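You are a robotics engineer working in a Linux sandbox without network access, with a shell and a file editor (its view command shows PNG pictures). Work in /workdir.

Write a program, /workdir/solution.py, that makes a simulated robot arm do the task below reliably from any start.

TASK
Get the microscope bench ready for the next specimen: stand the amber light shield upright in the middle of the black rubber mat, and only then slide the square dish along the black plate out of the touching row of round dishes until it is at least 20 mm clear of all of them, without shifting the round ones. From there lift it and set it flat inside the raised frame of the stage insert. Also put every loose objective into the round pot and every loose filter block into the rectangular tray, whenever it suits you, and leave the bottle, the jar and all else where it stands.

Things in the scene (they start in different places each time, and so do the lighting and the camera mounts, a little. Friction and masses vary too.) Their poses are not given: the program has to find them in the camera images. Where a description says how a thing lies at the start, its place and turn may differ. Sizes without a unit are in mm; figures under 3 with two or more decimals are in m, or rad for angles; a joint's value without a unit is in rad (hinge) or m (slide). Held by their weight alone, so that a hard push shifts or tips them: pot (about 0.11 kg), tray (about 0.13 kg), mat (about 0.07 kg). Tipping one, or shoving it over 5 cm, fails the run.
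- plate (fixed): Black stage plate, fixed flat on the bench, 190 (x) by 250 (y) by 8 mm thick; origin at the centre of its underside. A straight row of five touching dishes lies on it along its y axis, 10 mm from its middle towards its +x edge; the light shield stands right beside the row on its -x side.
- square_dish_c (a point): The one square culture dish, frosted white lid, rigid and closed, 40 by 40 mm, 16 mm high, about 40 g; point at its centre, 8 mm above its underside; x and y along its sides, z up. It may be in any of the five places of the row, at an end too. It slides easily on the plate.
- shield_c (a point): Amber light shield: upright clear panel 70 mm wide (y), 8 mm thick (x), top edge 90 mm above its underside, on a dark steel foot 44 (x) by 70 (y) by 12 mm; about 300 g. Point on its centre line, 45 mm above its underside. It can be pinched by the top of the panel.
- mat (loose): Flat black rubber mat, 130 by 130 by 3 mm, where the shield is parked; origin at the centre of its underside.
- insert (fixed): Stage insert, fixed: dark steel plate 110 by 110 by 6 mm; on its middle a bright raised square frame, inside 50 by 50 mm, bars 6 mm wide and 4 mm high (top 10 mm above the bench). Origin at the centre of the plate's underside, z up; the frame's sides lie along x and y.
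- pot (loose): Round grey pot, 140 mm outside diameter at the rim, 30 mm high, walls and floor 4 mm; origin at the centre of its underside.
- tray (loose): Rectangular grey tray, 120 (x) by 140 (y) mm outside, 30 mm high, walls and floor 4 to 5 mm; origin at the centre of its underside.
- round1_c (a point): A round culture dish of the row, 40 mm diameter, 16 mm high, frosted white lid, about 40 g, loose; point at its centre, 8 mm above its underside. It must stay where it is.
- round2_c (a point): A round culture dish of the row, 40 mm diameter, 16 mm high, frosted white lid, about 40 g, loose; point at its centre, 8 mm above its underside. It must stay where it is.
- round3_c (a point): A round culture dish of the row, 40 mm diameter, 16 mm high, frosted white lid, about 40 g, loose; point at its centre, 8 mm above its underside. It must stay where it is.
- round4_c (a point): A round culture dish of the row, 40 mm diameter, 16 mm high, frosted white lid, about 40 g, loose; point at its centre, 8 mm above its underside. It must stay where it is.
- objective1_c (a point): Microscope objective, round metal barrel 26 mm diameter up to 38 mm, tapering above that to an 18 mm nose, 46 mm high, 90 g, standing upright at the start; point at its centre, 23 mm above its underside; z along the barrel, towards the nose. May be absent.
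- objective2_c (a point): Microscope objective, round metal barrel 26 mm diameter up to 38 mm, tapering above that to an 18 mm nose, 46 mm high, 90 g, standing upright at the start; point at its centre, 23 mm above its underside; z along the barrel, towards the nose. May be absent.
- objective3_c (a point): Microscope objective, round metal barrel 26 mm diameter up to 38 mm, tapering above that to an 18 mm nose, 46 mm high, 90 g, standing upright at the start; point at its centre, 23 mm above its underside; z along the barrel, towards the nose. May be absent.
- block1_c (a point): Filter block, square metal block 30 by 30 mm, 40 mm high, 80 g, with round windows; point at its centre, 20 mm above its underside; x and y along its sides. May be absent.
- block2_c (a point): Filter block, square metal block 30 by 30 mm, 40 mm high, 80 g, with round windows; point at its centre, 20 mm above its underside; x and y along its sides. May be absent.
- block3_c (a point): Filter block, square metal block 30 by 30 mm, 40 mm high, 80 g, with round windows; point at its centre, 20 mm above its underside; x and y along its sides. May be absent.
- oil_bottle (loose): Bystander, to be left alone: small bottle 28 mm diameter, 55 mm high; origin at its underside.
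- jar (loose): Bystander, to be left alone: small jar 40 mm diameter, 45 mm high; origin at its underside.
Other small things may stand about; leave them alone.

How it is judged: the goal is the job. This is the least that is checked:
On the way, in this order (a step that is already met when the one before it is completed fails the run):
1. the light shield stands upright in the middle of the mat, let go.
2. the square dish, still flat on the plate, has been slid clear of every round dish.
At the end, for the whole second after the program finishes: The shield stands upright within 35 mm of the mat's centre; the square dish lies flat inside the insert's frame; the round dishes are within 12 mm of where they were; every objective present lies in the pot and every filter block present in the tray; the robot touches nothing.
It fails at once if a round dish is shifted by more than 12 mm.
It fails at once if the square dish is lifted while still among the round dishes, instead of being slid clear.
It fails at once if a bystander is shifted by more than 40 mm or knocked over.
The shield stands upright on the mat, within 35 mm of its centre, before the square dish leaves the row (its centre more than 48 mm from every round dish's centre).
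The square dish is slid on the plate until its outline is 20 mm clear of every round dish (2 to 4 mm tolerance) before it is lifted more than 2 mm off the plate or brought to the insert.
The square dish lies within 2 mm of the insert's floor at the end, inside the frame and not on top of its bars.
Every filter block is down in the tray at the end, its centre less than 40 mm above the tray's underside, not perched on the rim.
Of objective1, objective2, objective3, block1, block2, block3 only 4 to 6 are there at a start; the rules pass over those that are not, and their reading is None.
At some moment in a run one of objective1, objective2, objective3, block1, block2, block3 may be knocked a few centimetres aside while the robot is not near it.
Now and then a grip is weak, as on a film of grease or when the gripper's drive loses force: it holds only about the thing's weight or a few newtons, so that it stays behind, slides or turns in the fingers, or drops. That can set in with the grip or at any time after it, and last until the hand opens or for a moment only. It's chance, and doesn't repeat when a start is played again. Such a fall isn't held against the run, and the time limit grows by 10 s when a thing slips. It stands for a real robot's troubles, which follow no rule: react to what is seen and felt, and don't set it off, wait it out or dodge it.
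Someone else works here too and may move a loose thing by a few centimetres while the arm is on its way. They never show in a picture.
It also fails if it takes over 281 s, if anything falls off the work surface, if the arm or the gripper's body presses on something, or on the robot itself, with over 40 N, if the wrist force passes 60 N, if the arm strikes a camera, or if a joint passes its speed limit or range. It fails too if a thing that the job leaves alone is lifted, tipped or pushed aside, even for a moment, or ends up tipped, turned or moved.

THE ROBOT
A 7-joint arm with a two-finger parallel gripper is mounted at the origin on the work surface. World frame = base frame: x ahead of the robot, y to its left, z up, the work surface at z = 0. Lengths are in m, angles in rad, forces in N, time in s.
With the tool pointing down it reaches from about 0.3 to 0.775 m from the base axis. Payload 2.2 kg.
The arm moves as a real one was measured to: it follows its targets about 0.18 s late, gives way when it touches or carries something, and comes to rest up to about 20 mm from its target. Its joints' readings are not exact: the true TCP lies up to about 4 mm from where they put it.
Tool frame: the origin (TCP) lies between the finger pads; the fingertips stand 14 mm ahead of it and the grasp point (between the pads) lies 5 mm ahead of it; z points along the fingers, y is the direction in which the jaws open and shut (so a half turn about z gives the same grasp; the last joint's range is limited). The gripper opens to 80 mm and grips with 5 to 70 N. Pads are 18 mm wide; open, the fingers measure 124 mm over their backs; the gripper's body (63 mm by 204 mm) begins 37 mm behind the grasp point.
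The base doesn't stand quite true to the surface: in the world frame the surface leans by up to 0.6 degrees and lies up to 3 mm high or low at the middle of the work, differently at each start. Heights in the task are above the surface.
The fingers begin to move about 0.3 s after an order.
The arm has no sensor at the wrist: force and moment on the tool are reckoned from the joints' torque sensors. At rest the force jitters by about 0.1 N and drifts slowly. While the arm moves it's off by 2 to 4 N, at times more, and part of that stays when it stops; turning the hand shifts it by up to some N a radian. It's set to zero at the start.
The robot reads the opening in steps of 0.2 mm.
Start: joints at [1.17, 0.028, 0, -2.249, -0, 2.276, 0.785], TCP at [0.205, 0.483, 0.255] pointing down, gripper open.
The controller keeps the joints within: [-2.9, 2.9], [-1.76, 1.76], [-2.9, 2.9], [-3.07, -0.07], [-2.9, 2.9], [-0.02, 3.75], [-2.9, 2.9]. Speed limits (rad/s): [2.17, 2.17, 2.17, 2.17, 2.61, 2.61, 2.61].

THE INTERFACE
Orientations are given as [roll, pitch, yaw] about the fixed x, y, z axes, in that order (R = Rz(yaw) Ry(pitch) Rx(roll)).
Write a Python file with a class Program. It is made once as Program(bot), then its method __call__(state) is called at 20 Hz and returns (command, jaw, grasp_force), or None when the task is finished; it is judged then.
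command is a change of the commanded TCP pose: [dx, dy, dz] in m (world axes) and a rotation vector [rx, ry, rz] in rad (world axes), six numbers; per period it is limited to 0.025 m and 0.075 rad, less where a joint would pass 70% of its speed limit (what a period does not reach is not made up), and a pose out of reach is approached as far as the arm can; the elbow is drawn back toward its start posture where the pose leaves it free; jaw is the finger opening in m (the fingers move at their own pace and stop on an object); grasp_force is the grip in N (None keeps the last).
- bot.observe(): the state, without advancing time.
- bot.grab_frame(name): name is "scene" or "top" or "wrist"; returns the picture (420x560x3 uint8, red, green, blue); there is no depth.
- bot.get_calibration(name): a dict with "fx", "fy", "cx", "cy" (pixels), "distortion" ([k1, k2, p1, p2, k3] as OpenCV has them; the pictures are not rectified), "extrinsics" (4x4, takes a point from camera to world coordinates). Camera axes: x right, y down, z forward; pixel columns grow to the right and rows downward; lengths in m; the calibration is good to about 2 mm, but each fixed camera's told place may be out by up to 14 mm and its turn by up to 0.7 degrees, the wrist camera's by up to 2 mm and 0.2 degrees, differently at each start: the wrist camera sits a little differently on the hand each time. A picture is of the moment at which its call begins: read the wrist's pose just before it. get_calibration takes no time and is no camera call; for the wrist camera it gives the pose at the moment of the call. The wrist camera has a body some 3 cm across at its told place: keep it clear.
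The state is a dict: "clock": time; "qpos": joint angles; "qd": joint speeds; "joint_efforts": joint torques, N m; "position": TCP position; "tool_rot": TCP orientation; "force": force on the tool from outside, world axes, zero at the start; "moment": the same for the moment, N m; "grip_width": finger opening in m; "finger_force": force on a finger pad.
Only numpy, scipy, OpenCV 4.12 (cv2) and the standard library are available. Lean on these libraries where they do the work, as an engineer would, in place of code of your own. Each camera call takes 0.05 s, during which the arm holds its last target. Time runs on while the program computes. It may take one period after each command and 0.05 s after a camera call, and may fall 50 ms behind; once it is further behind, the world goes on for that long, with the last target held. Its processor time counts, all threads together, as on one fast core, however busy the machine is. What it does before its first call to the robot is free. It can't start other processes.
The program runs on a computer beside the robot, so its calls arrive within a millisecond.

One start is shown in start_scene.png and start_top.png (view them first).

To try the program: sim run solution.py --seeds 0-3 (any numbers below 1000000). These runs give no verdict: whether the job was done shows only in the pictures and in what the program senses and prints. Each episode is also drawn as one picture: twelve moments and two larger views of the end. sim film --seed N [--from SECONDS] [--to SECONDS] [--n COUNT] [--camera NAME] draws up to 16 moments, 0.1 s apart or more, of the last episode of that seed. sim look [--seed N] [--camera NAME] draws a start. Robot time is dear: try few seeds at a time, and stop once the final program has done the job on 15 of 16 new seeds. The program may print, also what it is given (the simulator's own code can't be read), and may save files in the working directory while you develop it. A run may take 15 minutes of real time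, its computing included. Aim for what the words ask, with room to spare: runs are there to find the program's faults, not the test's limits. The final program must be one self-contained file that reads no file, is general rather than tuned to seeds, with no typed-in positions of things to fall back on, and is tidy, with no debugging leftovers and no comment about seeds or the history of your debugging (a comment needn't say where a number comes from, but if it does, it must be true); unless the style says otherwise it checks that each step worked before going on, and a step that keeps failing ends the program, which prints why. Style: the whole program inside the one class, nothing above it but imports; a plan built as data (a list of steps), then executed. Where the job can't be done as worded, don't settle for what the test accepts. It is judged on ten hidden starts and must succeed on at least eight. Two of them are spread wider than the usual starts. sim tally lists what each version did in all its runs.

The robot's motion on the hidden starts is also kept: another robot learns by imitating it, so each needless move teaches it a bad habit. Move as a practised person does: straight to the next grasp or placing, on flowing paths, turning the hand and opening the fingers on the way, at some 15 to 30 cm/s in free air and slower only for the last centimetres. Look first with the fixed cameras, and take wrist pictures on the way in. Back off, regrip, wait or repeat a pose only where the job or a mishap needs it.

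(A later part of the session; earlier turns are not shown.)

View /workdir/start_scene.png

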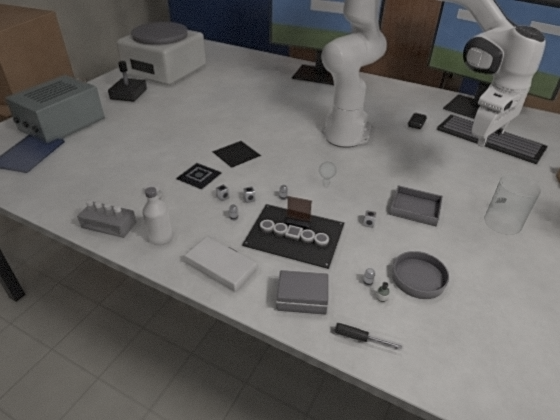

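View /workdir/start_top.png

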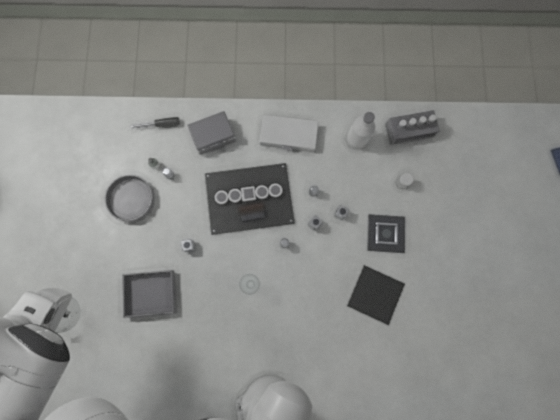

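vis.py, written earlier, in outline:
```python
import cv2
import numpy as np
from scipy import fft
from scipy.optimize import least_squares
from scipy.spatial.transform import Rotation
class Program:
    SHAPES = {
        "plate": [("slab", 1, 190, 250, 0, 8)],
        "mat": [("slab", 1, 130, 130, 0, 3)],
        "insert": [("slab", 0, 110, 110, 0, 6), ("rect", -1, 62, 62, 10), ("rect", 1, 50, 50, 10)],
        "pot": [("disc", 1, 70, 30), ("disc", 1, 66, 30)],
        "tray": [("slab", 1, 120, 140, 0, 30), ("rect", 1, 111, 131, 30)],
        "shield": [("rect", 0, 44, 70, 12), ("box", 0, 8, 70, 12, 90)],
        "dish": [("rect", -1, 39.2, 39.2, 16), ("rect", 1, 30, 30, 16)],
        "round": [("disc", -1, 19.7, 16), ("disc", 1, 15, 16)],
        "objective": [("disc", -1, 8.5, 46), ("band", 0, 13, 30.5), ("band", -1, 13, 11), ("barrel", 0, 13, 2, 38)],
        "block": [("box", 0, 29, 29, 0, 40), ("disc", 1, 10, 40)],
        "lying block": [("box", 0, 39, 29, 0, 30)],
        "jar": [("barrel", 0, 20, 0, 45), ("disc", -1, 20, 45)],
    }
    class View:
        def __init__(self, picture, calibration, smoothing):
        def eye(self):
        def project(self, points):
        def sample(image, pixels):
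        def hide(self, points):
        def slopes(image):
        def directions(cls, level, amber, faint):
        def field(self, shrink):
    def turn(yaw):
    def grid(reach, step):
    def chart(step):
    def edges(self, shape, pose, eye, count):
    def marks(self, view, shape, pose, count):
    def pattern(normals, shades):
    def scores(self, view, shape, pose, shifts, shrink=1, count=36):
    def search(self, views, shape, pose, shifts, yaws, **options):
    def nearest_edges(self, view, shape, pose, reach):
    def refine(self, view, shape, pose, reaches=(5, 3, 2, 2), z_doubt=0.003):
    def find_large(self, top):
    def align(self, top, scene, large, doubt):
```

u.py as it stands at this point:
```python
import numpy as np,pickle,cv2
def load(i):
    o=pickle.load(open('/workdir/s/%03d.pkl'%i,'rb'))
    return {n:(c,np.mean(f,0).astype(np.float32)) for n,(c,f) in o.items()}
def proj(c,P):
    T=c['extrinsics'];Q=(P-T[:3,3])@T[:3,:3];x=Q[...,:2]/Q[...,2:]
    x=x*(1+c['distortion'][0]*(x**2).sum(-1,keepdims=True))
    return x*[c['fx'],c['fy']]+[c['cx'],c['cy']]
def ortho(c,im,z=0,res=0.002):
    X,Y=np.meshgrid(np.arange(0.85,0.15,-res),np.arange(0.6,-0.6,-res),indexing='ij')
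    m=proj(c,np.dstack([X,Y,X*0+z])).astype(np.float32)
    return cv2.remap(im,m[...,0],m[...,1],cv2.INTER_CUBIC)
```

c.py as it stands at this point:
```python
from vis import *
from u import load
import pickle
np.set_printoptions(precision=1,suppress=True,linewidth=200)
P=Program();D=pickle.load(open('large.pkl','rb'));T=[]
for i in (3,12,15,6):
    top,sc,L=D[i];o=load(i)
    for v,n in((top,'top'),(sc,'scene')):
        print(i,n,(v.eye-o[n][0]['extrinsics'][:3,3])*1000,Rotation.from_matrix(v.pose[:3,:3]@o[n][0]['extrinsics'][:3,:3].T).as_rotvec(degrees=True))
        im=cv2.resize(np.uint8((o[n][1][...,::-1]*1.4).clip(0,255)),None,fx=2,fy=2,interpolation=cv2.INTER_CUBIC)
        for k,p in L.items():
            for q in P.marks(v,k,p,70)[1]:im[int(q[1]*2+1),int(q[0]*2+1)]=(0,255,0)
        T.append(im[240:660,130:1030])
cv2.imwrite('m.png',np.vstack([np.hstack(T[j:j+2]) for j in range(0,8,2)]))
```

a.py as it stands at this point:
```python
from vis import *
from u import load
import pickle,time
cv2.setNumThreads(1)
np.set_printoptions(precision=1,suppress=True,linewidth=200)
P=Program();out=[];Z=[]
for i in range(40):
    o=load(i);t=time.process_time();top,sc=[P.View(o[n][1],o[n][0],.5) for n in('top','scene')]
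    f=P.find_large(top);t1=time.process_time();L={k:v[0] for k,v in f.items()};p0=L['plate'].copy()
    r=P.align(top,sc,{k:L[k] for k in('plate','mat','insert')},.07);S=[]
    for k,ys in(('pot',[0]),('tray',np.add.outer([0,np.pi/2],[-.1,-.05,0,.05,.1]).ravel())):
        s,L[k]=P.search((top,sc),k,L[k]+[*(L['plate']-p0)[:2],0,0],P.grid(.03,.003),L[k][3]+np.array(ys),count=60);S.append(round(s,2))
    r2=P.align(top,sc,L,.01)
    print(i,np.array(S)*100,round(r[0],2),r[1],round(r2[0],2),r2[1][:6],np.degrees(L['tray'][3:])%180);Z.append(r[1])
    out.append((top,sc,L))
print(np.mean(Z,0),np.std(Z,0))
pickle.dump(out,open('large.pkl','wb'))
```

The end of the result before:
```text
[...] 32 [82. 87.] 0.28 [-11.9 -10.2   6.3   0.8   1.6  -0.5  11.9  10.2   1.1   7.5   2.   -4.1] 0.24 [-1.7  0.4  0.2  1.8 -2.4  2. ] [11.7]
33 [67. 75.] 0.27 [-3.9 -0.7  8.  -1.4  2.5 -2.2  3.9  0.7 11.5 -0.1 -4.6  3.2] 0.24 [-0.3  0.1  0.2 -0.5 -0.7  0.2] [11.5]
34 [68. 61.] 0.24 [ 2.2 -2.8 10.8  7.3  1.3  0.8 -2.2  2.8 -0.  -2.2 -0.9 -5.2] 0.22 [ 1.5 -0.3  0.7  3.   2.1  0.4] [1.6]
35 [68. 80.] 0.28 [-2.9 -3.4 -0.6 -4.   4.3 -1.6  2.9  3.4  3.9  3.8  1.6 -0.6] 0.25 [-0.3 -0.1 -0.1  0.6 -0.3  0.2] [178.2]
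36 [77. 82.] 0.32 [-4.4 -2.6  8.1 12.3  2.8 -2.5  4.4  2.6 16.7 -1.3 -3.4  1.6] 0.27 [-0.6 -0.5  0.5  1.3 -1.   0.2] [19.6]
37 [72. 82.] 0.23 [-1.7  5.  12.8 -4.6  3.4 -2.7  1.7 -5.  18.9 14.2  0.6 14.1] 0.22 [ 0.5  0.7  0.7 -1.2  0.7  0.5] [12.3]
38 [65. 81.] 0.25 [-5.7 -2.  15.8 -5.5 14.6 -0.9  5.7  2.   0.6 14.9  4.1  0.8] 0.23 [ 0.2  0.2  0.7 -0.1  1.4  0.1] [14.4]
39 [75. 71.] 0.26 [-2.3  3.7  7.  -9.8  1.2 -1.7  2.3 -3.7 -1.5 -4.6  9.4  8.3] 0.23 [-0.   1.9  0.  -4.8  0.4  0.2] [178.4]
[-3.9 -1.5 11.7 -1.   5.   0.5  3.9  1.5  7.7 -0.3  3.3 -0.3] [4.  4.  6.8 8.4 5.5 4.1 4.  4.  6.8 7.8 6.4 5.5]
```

```bash
cd /workdir; sed -i 's/    r2=P.align(top,sc,L,.01)/    r2=r/' a.py; python3 a.py >/dev/null; cat > b.py <<'E'
from vis import *
from u import load
import pickle,time
np.set_printoptions(precision=2,suppress=True,linewidth=200)
P=Program();D=pickle.load(open('large.pkl','rb'));ch=P.chart(.002);out=[]
SZ=dict(plate=(.095,.125),mat=(.065,.065),insert=(.055,.055),tray=(.06,.07))
def ring(v,im,xy,r,z,n=12,half=np.pi):
    b=np.arctan2(*(v.eye[:2]-xy.mean(0))[::-1]);a=b+half*(2*(np.arange(n)+.5)/n-1)
    return v.sample(im,v.project(np.c_[xy,np.zeros(len(xy))][:,None]+np.c_[r*np.cos(a),r*np.sin(a),z+0*a]/1000))
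for i,(top,sc,L) in enumerate(D):
    t=time.process_time();o=load(i)
    g=np.hypot(*top.slopes(top.level)); 
    r=np.hypot(ch[...,0],ch[...,1]);ok=(r>.3)&(r<.78)&(ch[...,0]<.76)&(ch[...,0]>.25)
    for k,p in L.items():
        q=abs((ch-p[:3])@P.turn(p[3]))
        ok&=(np.hypot(q[...,0],q[...,1])>.08) if k=='pot' else ((q[...,0]>SZ[k][0]+.01)|(q[...,1]>SZ[k][1]+.01))
    e=top.sample(cv2.blur(g,(9,9)),top.project(ch+[0,0,.025]));ok&=e>.012
    cell=np.argwhere(ok);xy=ch[ok][:,:2];tile=cell[:,0]//50*100+cell[:,1]//50
    F=np.zeros((len(xy),12))
    for tl in np.unique(tile):
        m=tile==tl;c=xy[m].mean(0);q=xy[m]
        R=lambda v,*a,**k:ring(v,v.level,q,*a,**k)
        win=np.percentile(R(top,13,40),25,axis=1)-R(top,4,40,4).mean(1)
        grn=ring(top,top.green,q,8,38,6).mean(1)-np.median(top.green[150:300,150:400])
        band=np.minimum(R(sc,13,16,4,.9),R(sc,13,-6,4,.9)).mean(1)-R(sc,13,6,4,.9).mean(1)
        band2=R(sc,13,16,4,.9).mean(1)-R(sc,13,6,4,.9).mean(1)
        nose=R(top,3,46,4).mean(1)-np.percentile(R(top,12.5,30),75,axis=1)
        F[m]=np.c_[win,grn,band,band2,nose,np.transpose([P.scores(v,k,[*c,0,0],q-c) for k in('objective','jar') for v in(top,sc)]),np.transpose([np.max([P.scores(v,'block',[*c,0,y],q-c) for y in (0,.52,1.05)],0) for v in (top,sc)]),0*win]
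    best=np.max([F[:,5:7].mean(1)+np.clip(F[:,3],0,.2),F[:,7:9].mean(1),F[:,9:11].mean(1)+np.clip(F[:,0],0,.2),F[:,1]*3],0);n=0
    while best.max()>.15 and n<11:
        j=best.argmax();near=np.linalg.norm(xy-xy[j],axis=1)<.004;n+=1
        f=F[near].max(0);crops=[]
        for v,nm in((top,'top'),(sc,'scene')):
            u=v.project(np.r_[xy[j],.022]);crops.append(cv2.resize(cv2.getRectSubPix(o[nm][1],(24,24),tuple(u))*170/np.median(o[nm][1][120:300]),None,fx=3,fy=3,interpolation=cv2.INTER_CUBIC))
        out.append((i,xy[j],f,np.vstack(crops)));best[np.linalg.norm(xy-xy[j],axis=1)<.038]=0
    if i<3:print(len(xy),time.process_time()-t)
pickle.dump(out,open('cand.pkl','wb'))
rows=[]
for i in range(40):
    t=[np.zeros((158,72,3))]*11
    for n,o in enumerate([o for o in out if o[0]==i]):
        im=np.vstack([o[3][...,::-1],np.full((14,72,3),255)]).clip(0,255).astype(np.uint8).copy()
        cv2.putText(im,'%d.%d'%(i,n),(0,156),0,.4,(0,0,255));t[n]=im
    rows.append(np.hstack(t))
for k in(0,1):cv2.imwrite(f'o{k}.png',np.uint8(np.vstack([np.hstack(rows[j:j+2]) for j in range(k*20,k*20+20,2)])))
E
OMP_NUM_THREADS=1 python3 b.py
```

View /workdir/o0.png

View /workdir/o1.png

```text
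22493 1.024717805
20212 0.941881167
22697 1.0648819889999999
```

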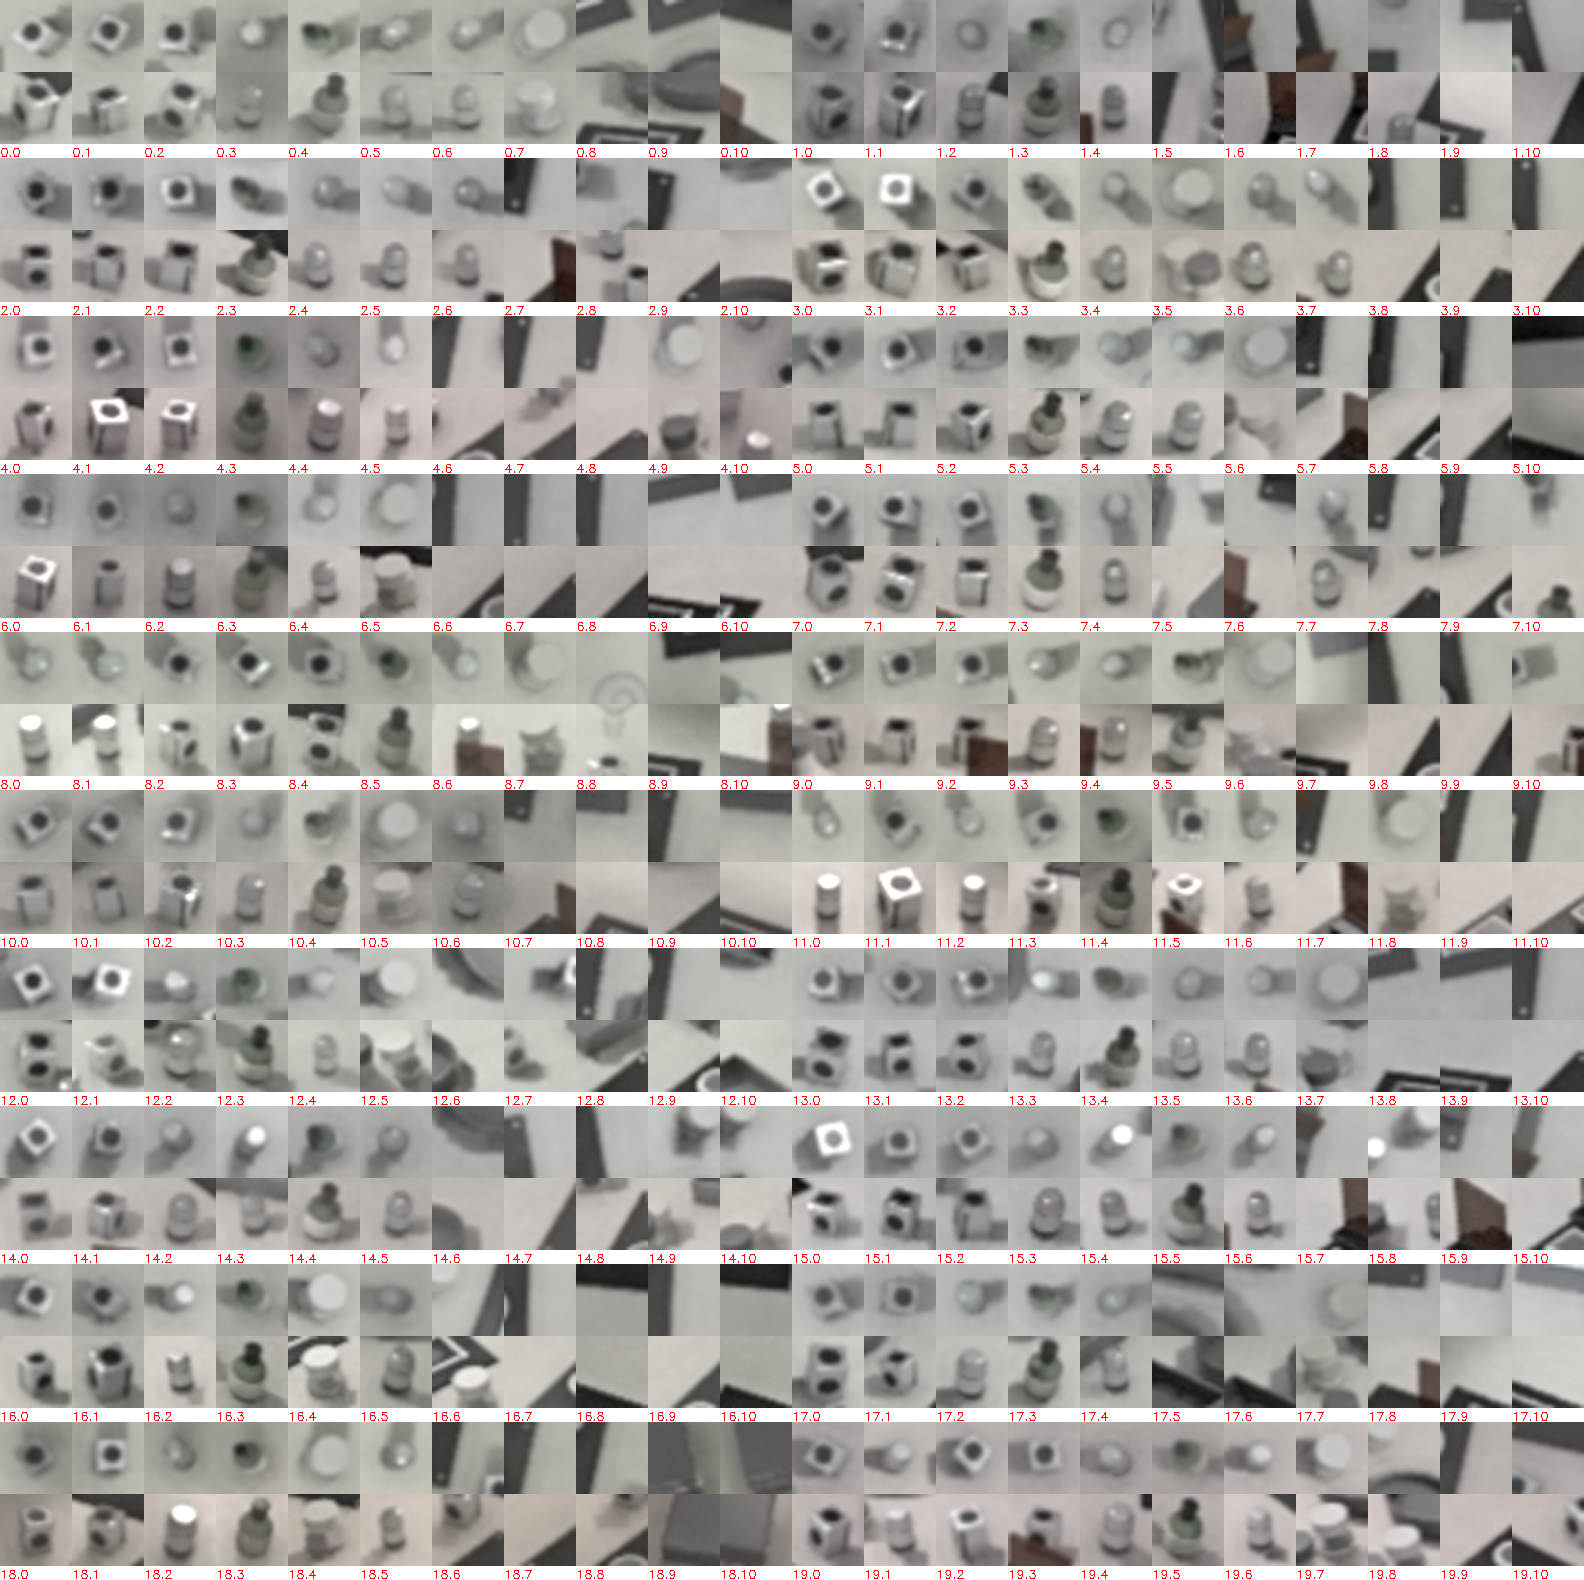

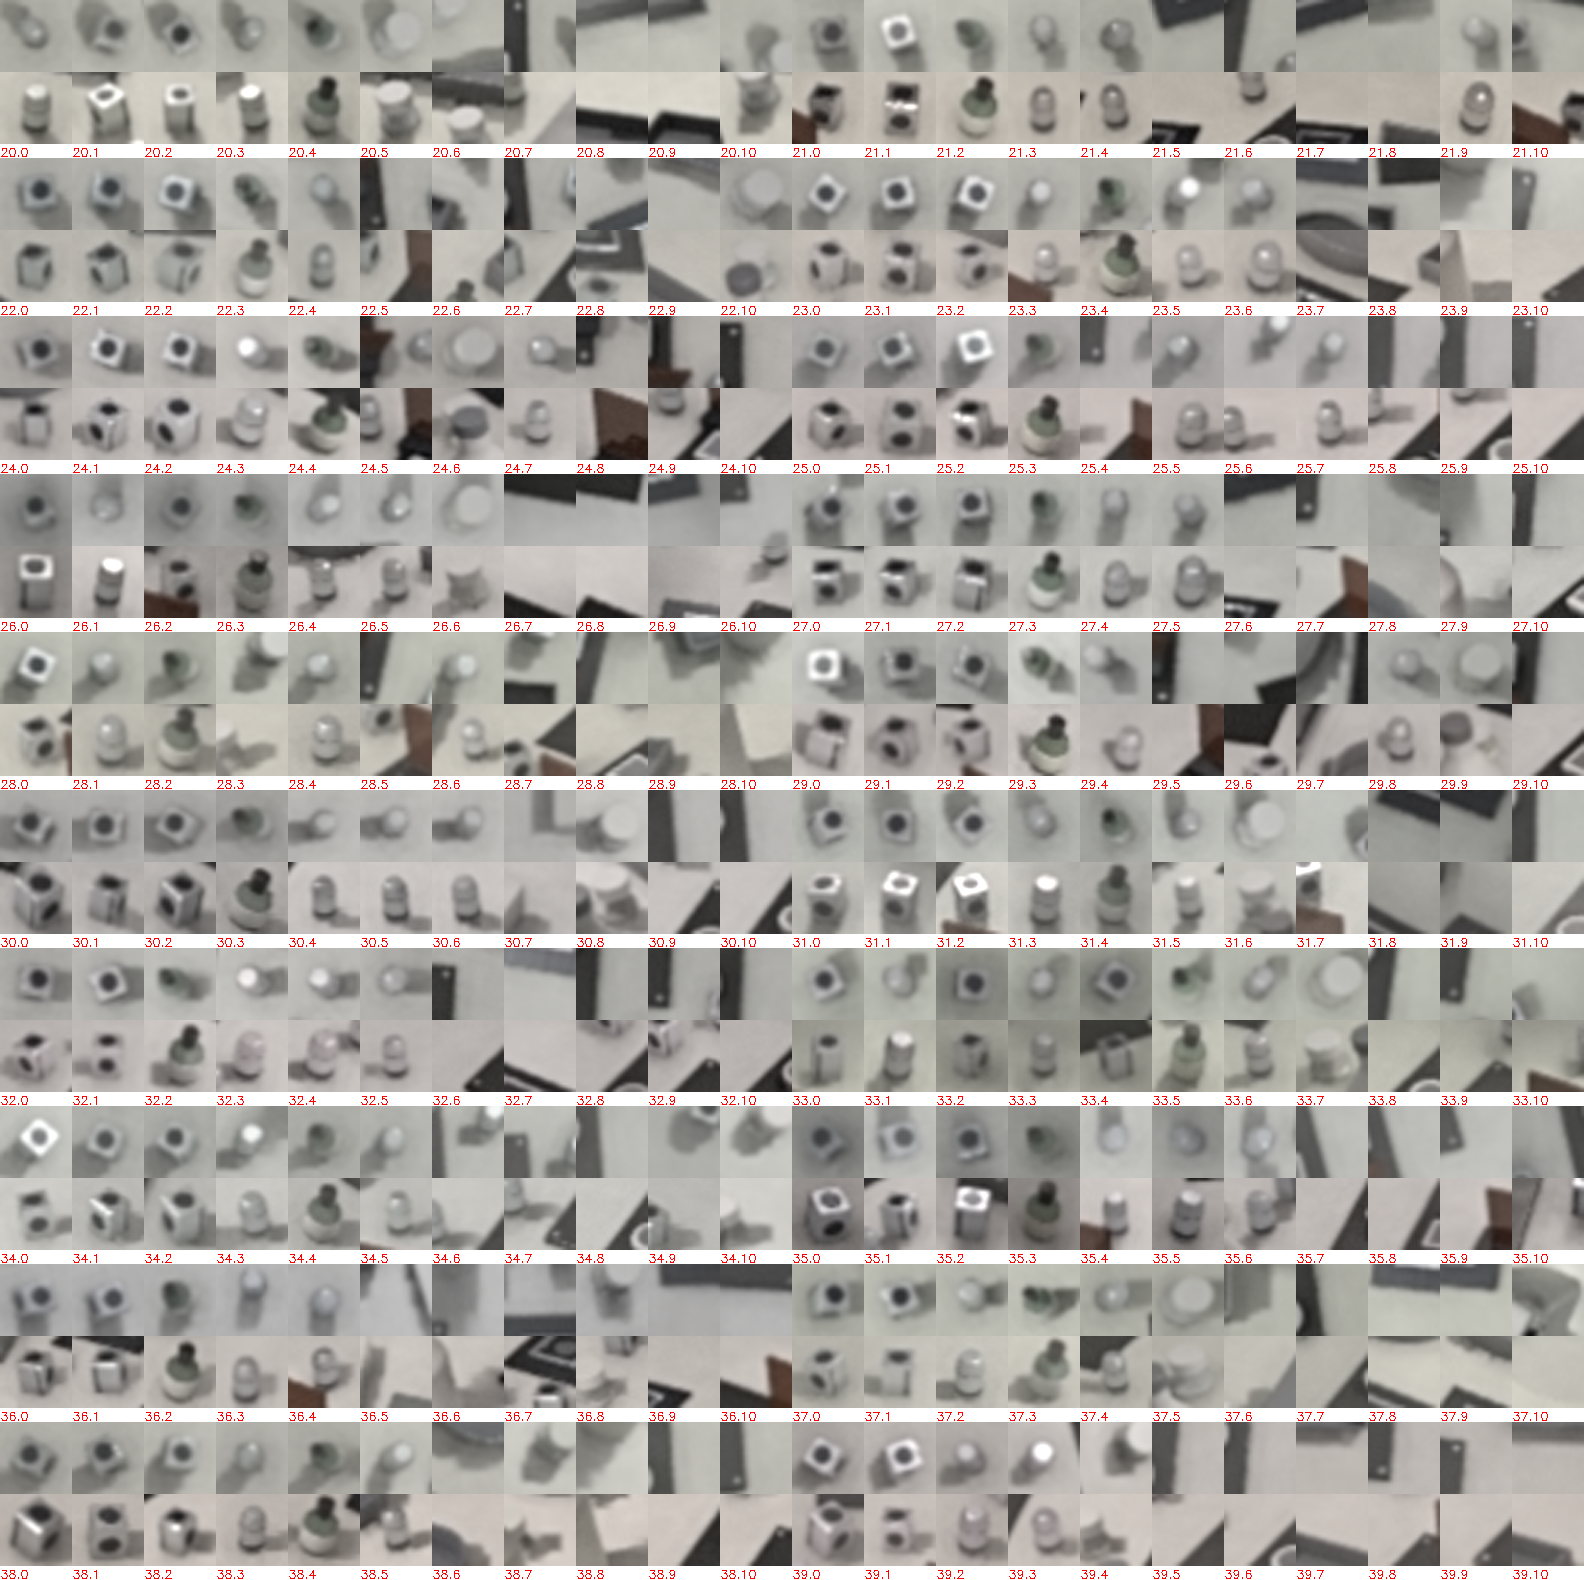

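```bash
cd /workdir; cat > c.py <<'E'
from vis import *
import pickle
np.set_printoptions(precision=2,suppress=True,linewidth=200)
P=Program();D=pickle.load(open('large.pkl','rb'));C=pickle.load(open('cand.pkl','rb'))
lab="3,5,6;2,4;4,5,6;4,6,7;4,5;4,5;2,4;4,7;0,1,6;3,4;3,6;0,2,6;2,4;3,5,6;2,3,5;3,4,6;2,5;2,4;2,5;1,4,6;0,3;3,4,9;4;3,5,6;3,7;5,7;1,4,5;4,5;1,4,6;4,8;4,5,6;3,5;3,4,5;1,3,6;3,5;4,5,6;3,4;2,4;3,5;2,3".split(';')
pos=[(i,[c for c in C if c[0]==i][int(j)][1].copy()) for i,l in enumerate(lab) for j in l.split(',')]
def patch(v,xy,k,sh):
    c=np.r_[xy,.023];d=c-v.eye;d/=np.linalg.norm(d);u=np.cross(d,[0,0,1]);u/=np.linalg.norm(u);w=np.cross(u,d)
    a,b=np.meshgrid(np.arange(-24,25,2)/1e3,np.arange(32,-33,-2)/1e3)
    p=v.sample(v.level,v.project(c+np.c_[sh,0*sh[:,0]][:,None]+(a.ravel()[:,None]*u+b.ravel()[:,None]*w)))
    p-=p.mean(1,keepdims=True);return p/np.linalg.norm(p,axis=1,keepdims=True)
g=P.grid(.008,.001)
for it in range(3):
    M=[np.mean([patch(D[i][k],xy,k,g[:1]*0)[0] for i,xy in pos],0) for k in(0,1)];M=[m/np.linalg.norm(m) for m in M];S=[]
    for i,xy in pos:
        s=[patch(D[i][k],xy,k,g)@M[k] for k in(0,1)];j=(s[0]+s[1]).argmax();xy+=g[j];S.append([s[0][j],s[1][j]])
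print(np.percentile(S,[0,5,25,50,95],axis=0))
pickle.dump(pos,open('pos.pkl','wb'))
for m in M:print((m.reshape(33,25)*100).astype(int))
cv2.imwrite('m.png',cv2.resize(np.uint8(np.hstack([(m.reshape(33,25)*900+128).clip(0,255) for m in M])),None,fx=14,fy=14,interpolation=cv2.INTER_NEAREST))
E
python3 c.py
```

View /workdir/m.png

```text
[[ 0.12 -0.02]
 [ 0.33  0.33]
 [ 0.62  0.71]
 [ 0.7   0.82]
 [ 0.86  0.9 ]]
[[  3   3   3   3   3   3   3   3   3   3   3   3   3   3   3   3   3   3   3   3   3   3   3   3   3]
 [  3   3   3   3   3   3   3   3   3   3   3   3   2   2   2   2   2   2   3   3   3   3   3   3   3]
 [  3   3   3   3   3   3   3   3   3   3   2   2   2   2   2   2   2   2   2   3   3   3   3   3   3]
 [  3   3   3   3   3   3   3   3   3   2   2   2   2   2   2   2   2   2   2   2   2   3   3   3   3]
 [  3   3   3   3   2   2   2   2   2   2   2   2   2   2   2   2   2   2   2   2   2   2   3   3   3]
 [  3   3   2   2   2   2   2   2   2   2   2   2   2   1   1   1   2   2   2   2   2   2   2   3   3]
 [  2   2   2   2   2   2   2   2   2   2   1   1   1   1   1   1   1   1   2   2   2   2   2   2   3]
 [  2   2   2   2   2   2   1   1   1   1   1   1   1   1   1   1   1   1   1   1   2   2   2   2   3]
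 [  2   2   1   1   1   1   1   1   0   0   0   0   1   1   0   0   0   1   1   1   1   2   2   2   2]
 [  1   1   1   1   1   0   0   0   0   0   0   1   1   1   0   0   0   0   0   1   1   1   2   2   2]
 [  1   1   1   0   0   0   0   0   0   0   1   1   1   1   1   0   0   0   0   0   1   1   2   2   2]
 [  1   1   0   0   0   0  -1   0   0   0   1   2   2   2   1   0   0   0   0   0   0   1   1   2   2]
 [  1   0   0   0   0  -1  -1  -1   0   1   2   2   2   2   1   0   0   0   0   0   0   1   1   1   2]
 [  0   0   0   0  -1  -2  -2  -1   0   0   2   2   2   2   1   0   0  -1  -1   0   0   0   1   1   2]
 [  0   0   0  -1  -2  -3  -3  -2  -1   0   1   2   2   2   1   0  -1  -2  -2  -1   0   0   0   1   1]
 [  0   0   0  -2  -3  -3  -3  -3  -1   0   0   1   1   1   0   0  -2  -3  -3  -2  -1   0   0   1   1]
 [  0   0  -1  -2  -3  -4  -4  -4  -3  -1   0   0   0   0   0  -2  -3  -4  -4  -3  -2   0   0   1   1]
 [  0   0  -1  -2  -4  -5  -5  -5  -4  -3  -2  -1  -1  -1  -2  -3  -5  -6  -5  -4  -2  -1   0   0   1]
 [  0   0   0  -2  -4  -5  -6  -6  -6  -5  -4  -3  -3  -3  -4  -5  -6  -7  -6  -4  -3  -1   0   0   1]
 [  1   0   0  -2  -4  -6  -7  -8  -7  -7  -6  -5  -5  -5  -6  -7  -8  -8  -6  -5  -3  -1   0   0   0]
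 [  1   0   0  -2  -3  -6  -7  -8  -9  -8  -7  -7  -7  -7  -8  -8  -9  -8  -6  -4  -2  -1   0   0   0]
 [  1   0   0  -1  -3  -5  -7  -8  -9  -9  -9  -9  -9  -9  -9  -9  -9  -8  -6  -4  -2  -1   0   0   0]
 [  1   0   0   0  -2  -4  -6  -8  -9 -10 -10 -10 -10 -10 -10  -9  -8  -7  -5  -3  -2   0   0   0   1]
 [  1   1   0   0  -1  -3  -4  -6  -8  -9 -10 -10 -10 -10  -9  -8  -7  -5  -3  -2  -1   0   0   0   1]
 [  1   1   0   0   0  -1  -3  -4  -6  -7  -8  -9  -9  -9  -8  -6  -5  -3  -2  -1   0   0   0   1   1]
 [  2   1   1   0   0   0  -1  -2  -3  -5  -5  -6  -6  -6  -5  -4  -3  -2  -1   0   0   0   0   1   1]
 [  2   1   1   1   0   0   0  -1  -1  -2  -3  -3  -3  -3  -2  -2  -1   0   0   0   0   0   1   1   2]
 [  2   2   1   1   1   0   0   0   0   0  -1  -1  -1  -1  -1   0   0   0   0   0   1   1   1   2   2]
 [  3   2   2   1   1   1   0   0   0   0   0   0   0   0   0   0   0   0   1   1   1   1   2   2   2]
 [  3   2   2   2   1   1   1   1   1   0   0   0   0   0   1   1   1   1   1   2   2   2   2   2   3]
 [  3   3   2   2   2   2   1   1   1   1   1   1   1   1   1   1   2   2   2   2   2   2   3   3   3]
 [  3   3   3   3   2   2   2   2   2   2   2   2   2   2   2   2   2   2   2   3   3   3   3   3   3]
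 [  3   3   3   3   3   2   2   2   2   2   2   2   2   2   2   3   3   3   3   3   3   3   3   3   3]]
[[  2   2   2   2   2   2   2   2   2   2   2   2   2   2   2   2   2   2   2   2   2   2   2   1   1]
 [  2   2   2   2   2   2   2   2   2   2   2   2   2   2   2   2   2   2   2   2   2   2   2   2   2]
 [  2   2   2   2   2   2   3   3   3   3   3   3   3   3   3   3   3   3   3   3   3   2   2   2   2]
 [  2   2   2   3   3   3   3   3   3   3   3   3   3   3   3   3   3   3   3   3   3   3   2   2   2]
 [  2   3   3   3   3   3   3   2   2   2   2   2   2   2   2   3   3   3   3   3   3   3   2   2   2]
 [  3   3   3   3   3   2   2   2   2   2   2   1   1   1   2   2   2   3   3   3   3   3   3   3   2]
 [  3   3   3   3   3   2   2   2   1   1   1   0   0   0   1   1   2   2   2   3   3   3   3   3   3]
 [  3   3   3   3   2   2   2   1   1   0   0   0   0   0   0   0   1   2   2   2   3   3   3   3   3]
 [  3   3   3   3   2   2   1   1   0   0   0   0   0   0   0   0   0   1   2   2   3   3   3   3   3]
 [  3   3   3   3   2   2   1   0   0   0   0   0   0   0   0   0   0   0   1   2   3   3   3   3   3]
 [  3   3   3   3   2   1   0   0   0   0   0   0   0   0   0   0   0   0   1   2   2   3   3   3   3]
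 [  3   3   3   3   2   1   0   0  -1  -1  -1  -1   0   0   0   0   0   0   0   1   2   3   3   3   3]
 [  3   3   3   2   2   1   0  -1  -1  -1  -1  -1  -1  -1  -1  -1  -1  -1   0   1   2   2   3   3   3]
 [  3   3   3   2   1   0   0  -1  -2  -2  -2  -2  -2  -2  -2  -2  -1  -1   0   0   1   2   2   3   3]
 [  3   3   2   2   1   0   0  -2  -2  -2  -2  -2  -2  -2  -2  -2  -2  -1   0   0   1   2   2   3   3]
 [  3   3   2   2   1   0  -1  -2  -3  -3  -3  -3  -3  -3  -2  -2  -2  -1   0   0   1   2   2   2   3]
 [  3   2   2   2   1   0  -1  -2  -3  -3  -3  -3  -3  -3  -3  -3  -2  -2   0   0   1   2   2   2   2]
 [  2   2   2   2   1   0  -1  -2  -3  -3  -3  -3  -3  -3  -3  -3  -2  -1   0   0   1   1   2   2   2]
 [  2   2   2   1   1   0   0  -2  -2  -2  -3  -3  -3  -3  -3  -2  -2  -1   0   0   0   1   1   2   2]
 [  2   2   2   1   0   0  -1  -1  -2  -2  -2  -2  -2  -2  -2  -2  -2  -1   0   0   0   1   1   1   2]
 [  2   2   1   1   0   0  -1  -2  -2  -2  -2  -1  -1  -1  -1  -2  -2  -1  -1   0   0   0   1   1   1]
 [  2   1   1   0   0  -1  -2  -3  -3  -2  -2  -2  -1  -1  -2  -2  -2  -2  -2  -1   0   0   0   1   1]
 [  1   1   1   0   0  -2  -3  -4  -4  -4  -3  -2  -2  -2  -3  -3  -3  -4  -3  -2  -1   0   0   0   1]
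 [  1   1   1   0  -1  -3  -5  -6  -6  -6  -5  -4  -4  -4  -5  -5  -6  -6  -5  -3  -2   0   0   0   1]
 [  1   1   0   0  -1  -3  -6  -8  -9  -9  -9  -8  -8  -8  -8  -8  -8  -8  -6  -4  -2  -1   0   0   1]
 [  1   1   0   0  -1  -3  -6  -8 -11 -12 -12 -12 -12 -12 -12 -11 -10  -9  -6  -4  -2  -1   0   0   1]
 [  1   1   0   0  -1  -2  -5  -7 -10 -12 -13 -13 -13 -13 -12 -11 -10  -8  -6  -3  -2   0   0   1   1]
 [  1   1   1   0   0  -1  -3  -5  -7  -9 -10 -11 -11 -11 -10  -9  -7  -6  -4  -2   0   0   0   1   1]
 [  1   1   1   0   0   0  -1  -3  -4  -5  -7  -7  -7  -7  -6  -6  -4  -3  -2   0   0   0   1   1   2]
 [  1   1   1   1   0   0   0  -1  -2  -2  -3  -3  -4  -3  -3  -2  -2  -1   0   0   0   1   1   2   2]
 [  2   1   1   1   1   0   0   0   0   0   0  -1  -1  -1   0   0   0   0   0   1   1   1   2   2   2]
 [  2   2   2   1   1   1   1   0   0   0   0   0   0   0   0   0   0   1   1   1   2   2   2   2   3]
 [  2   2   2   2   2   1   1   1   1   1   1   1   1   1   1   1   1   1   2   2   2   2   2   3   3]]
```

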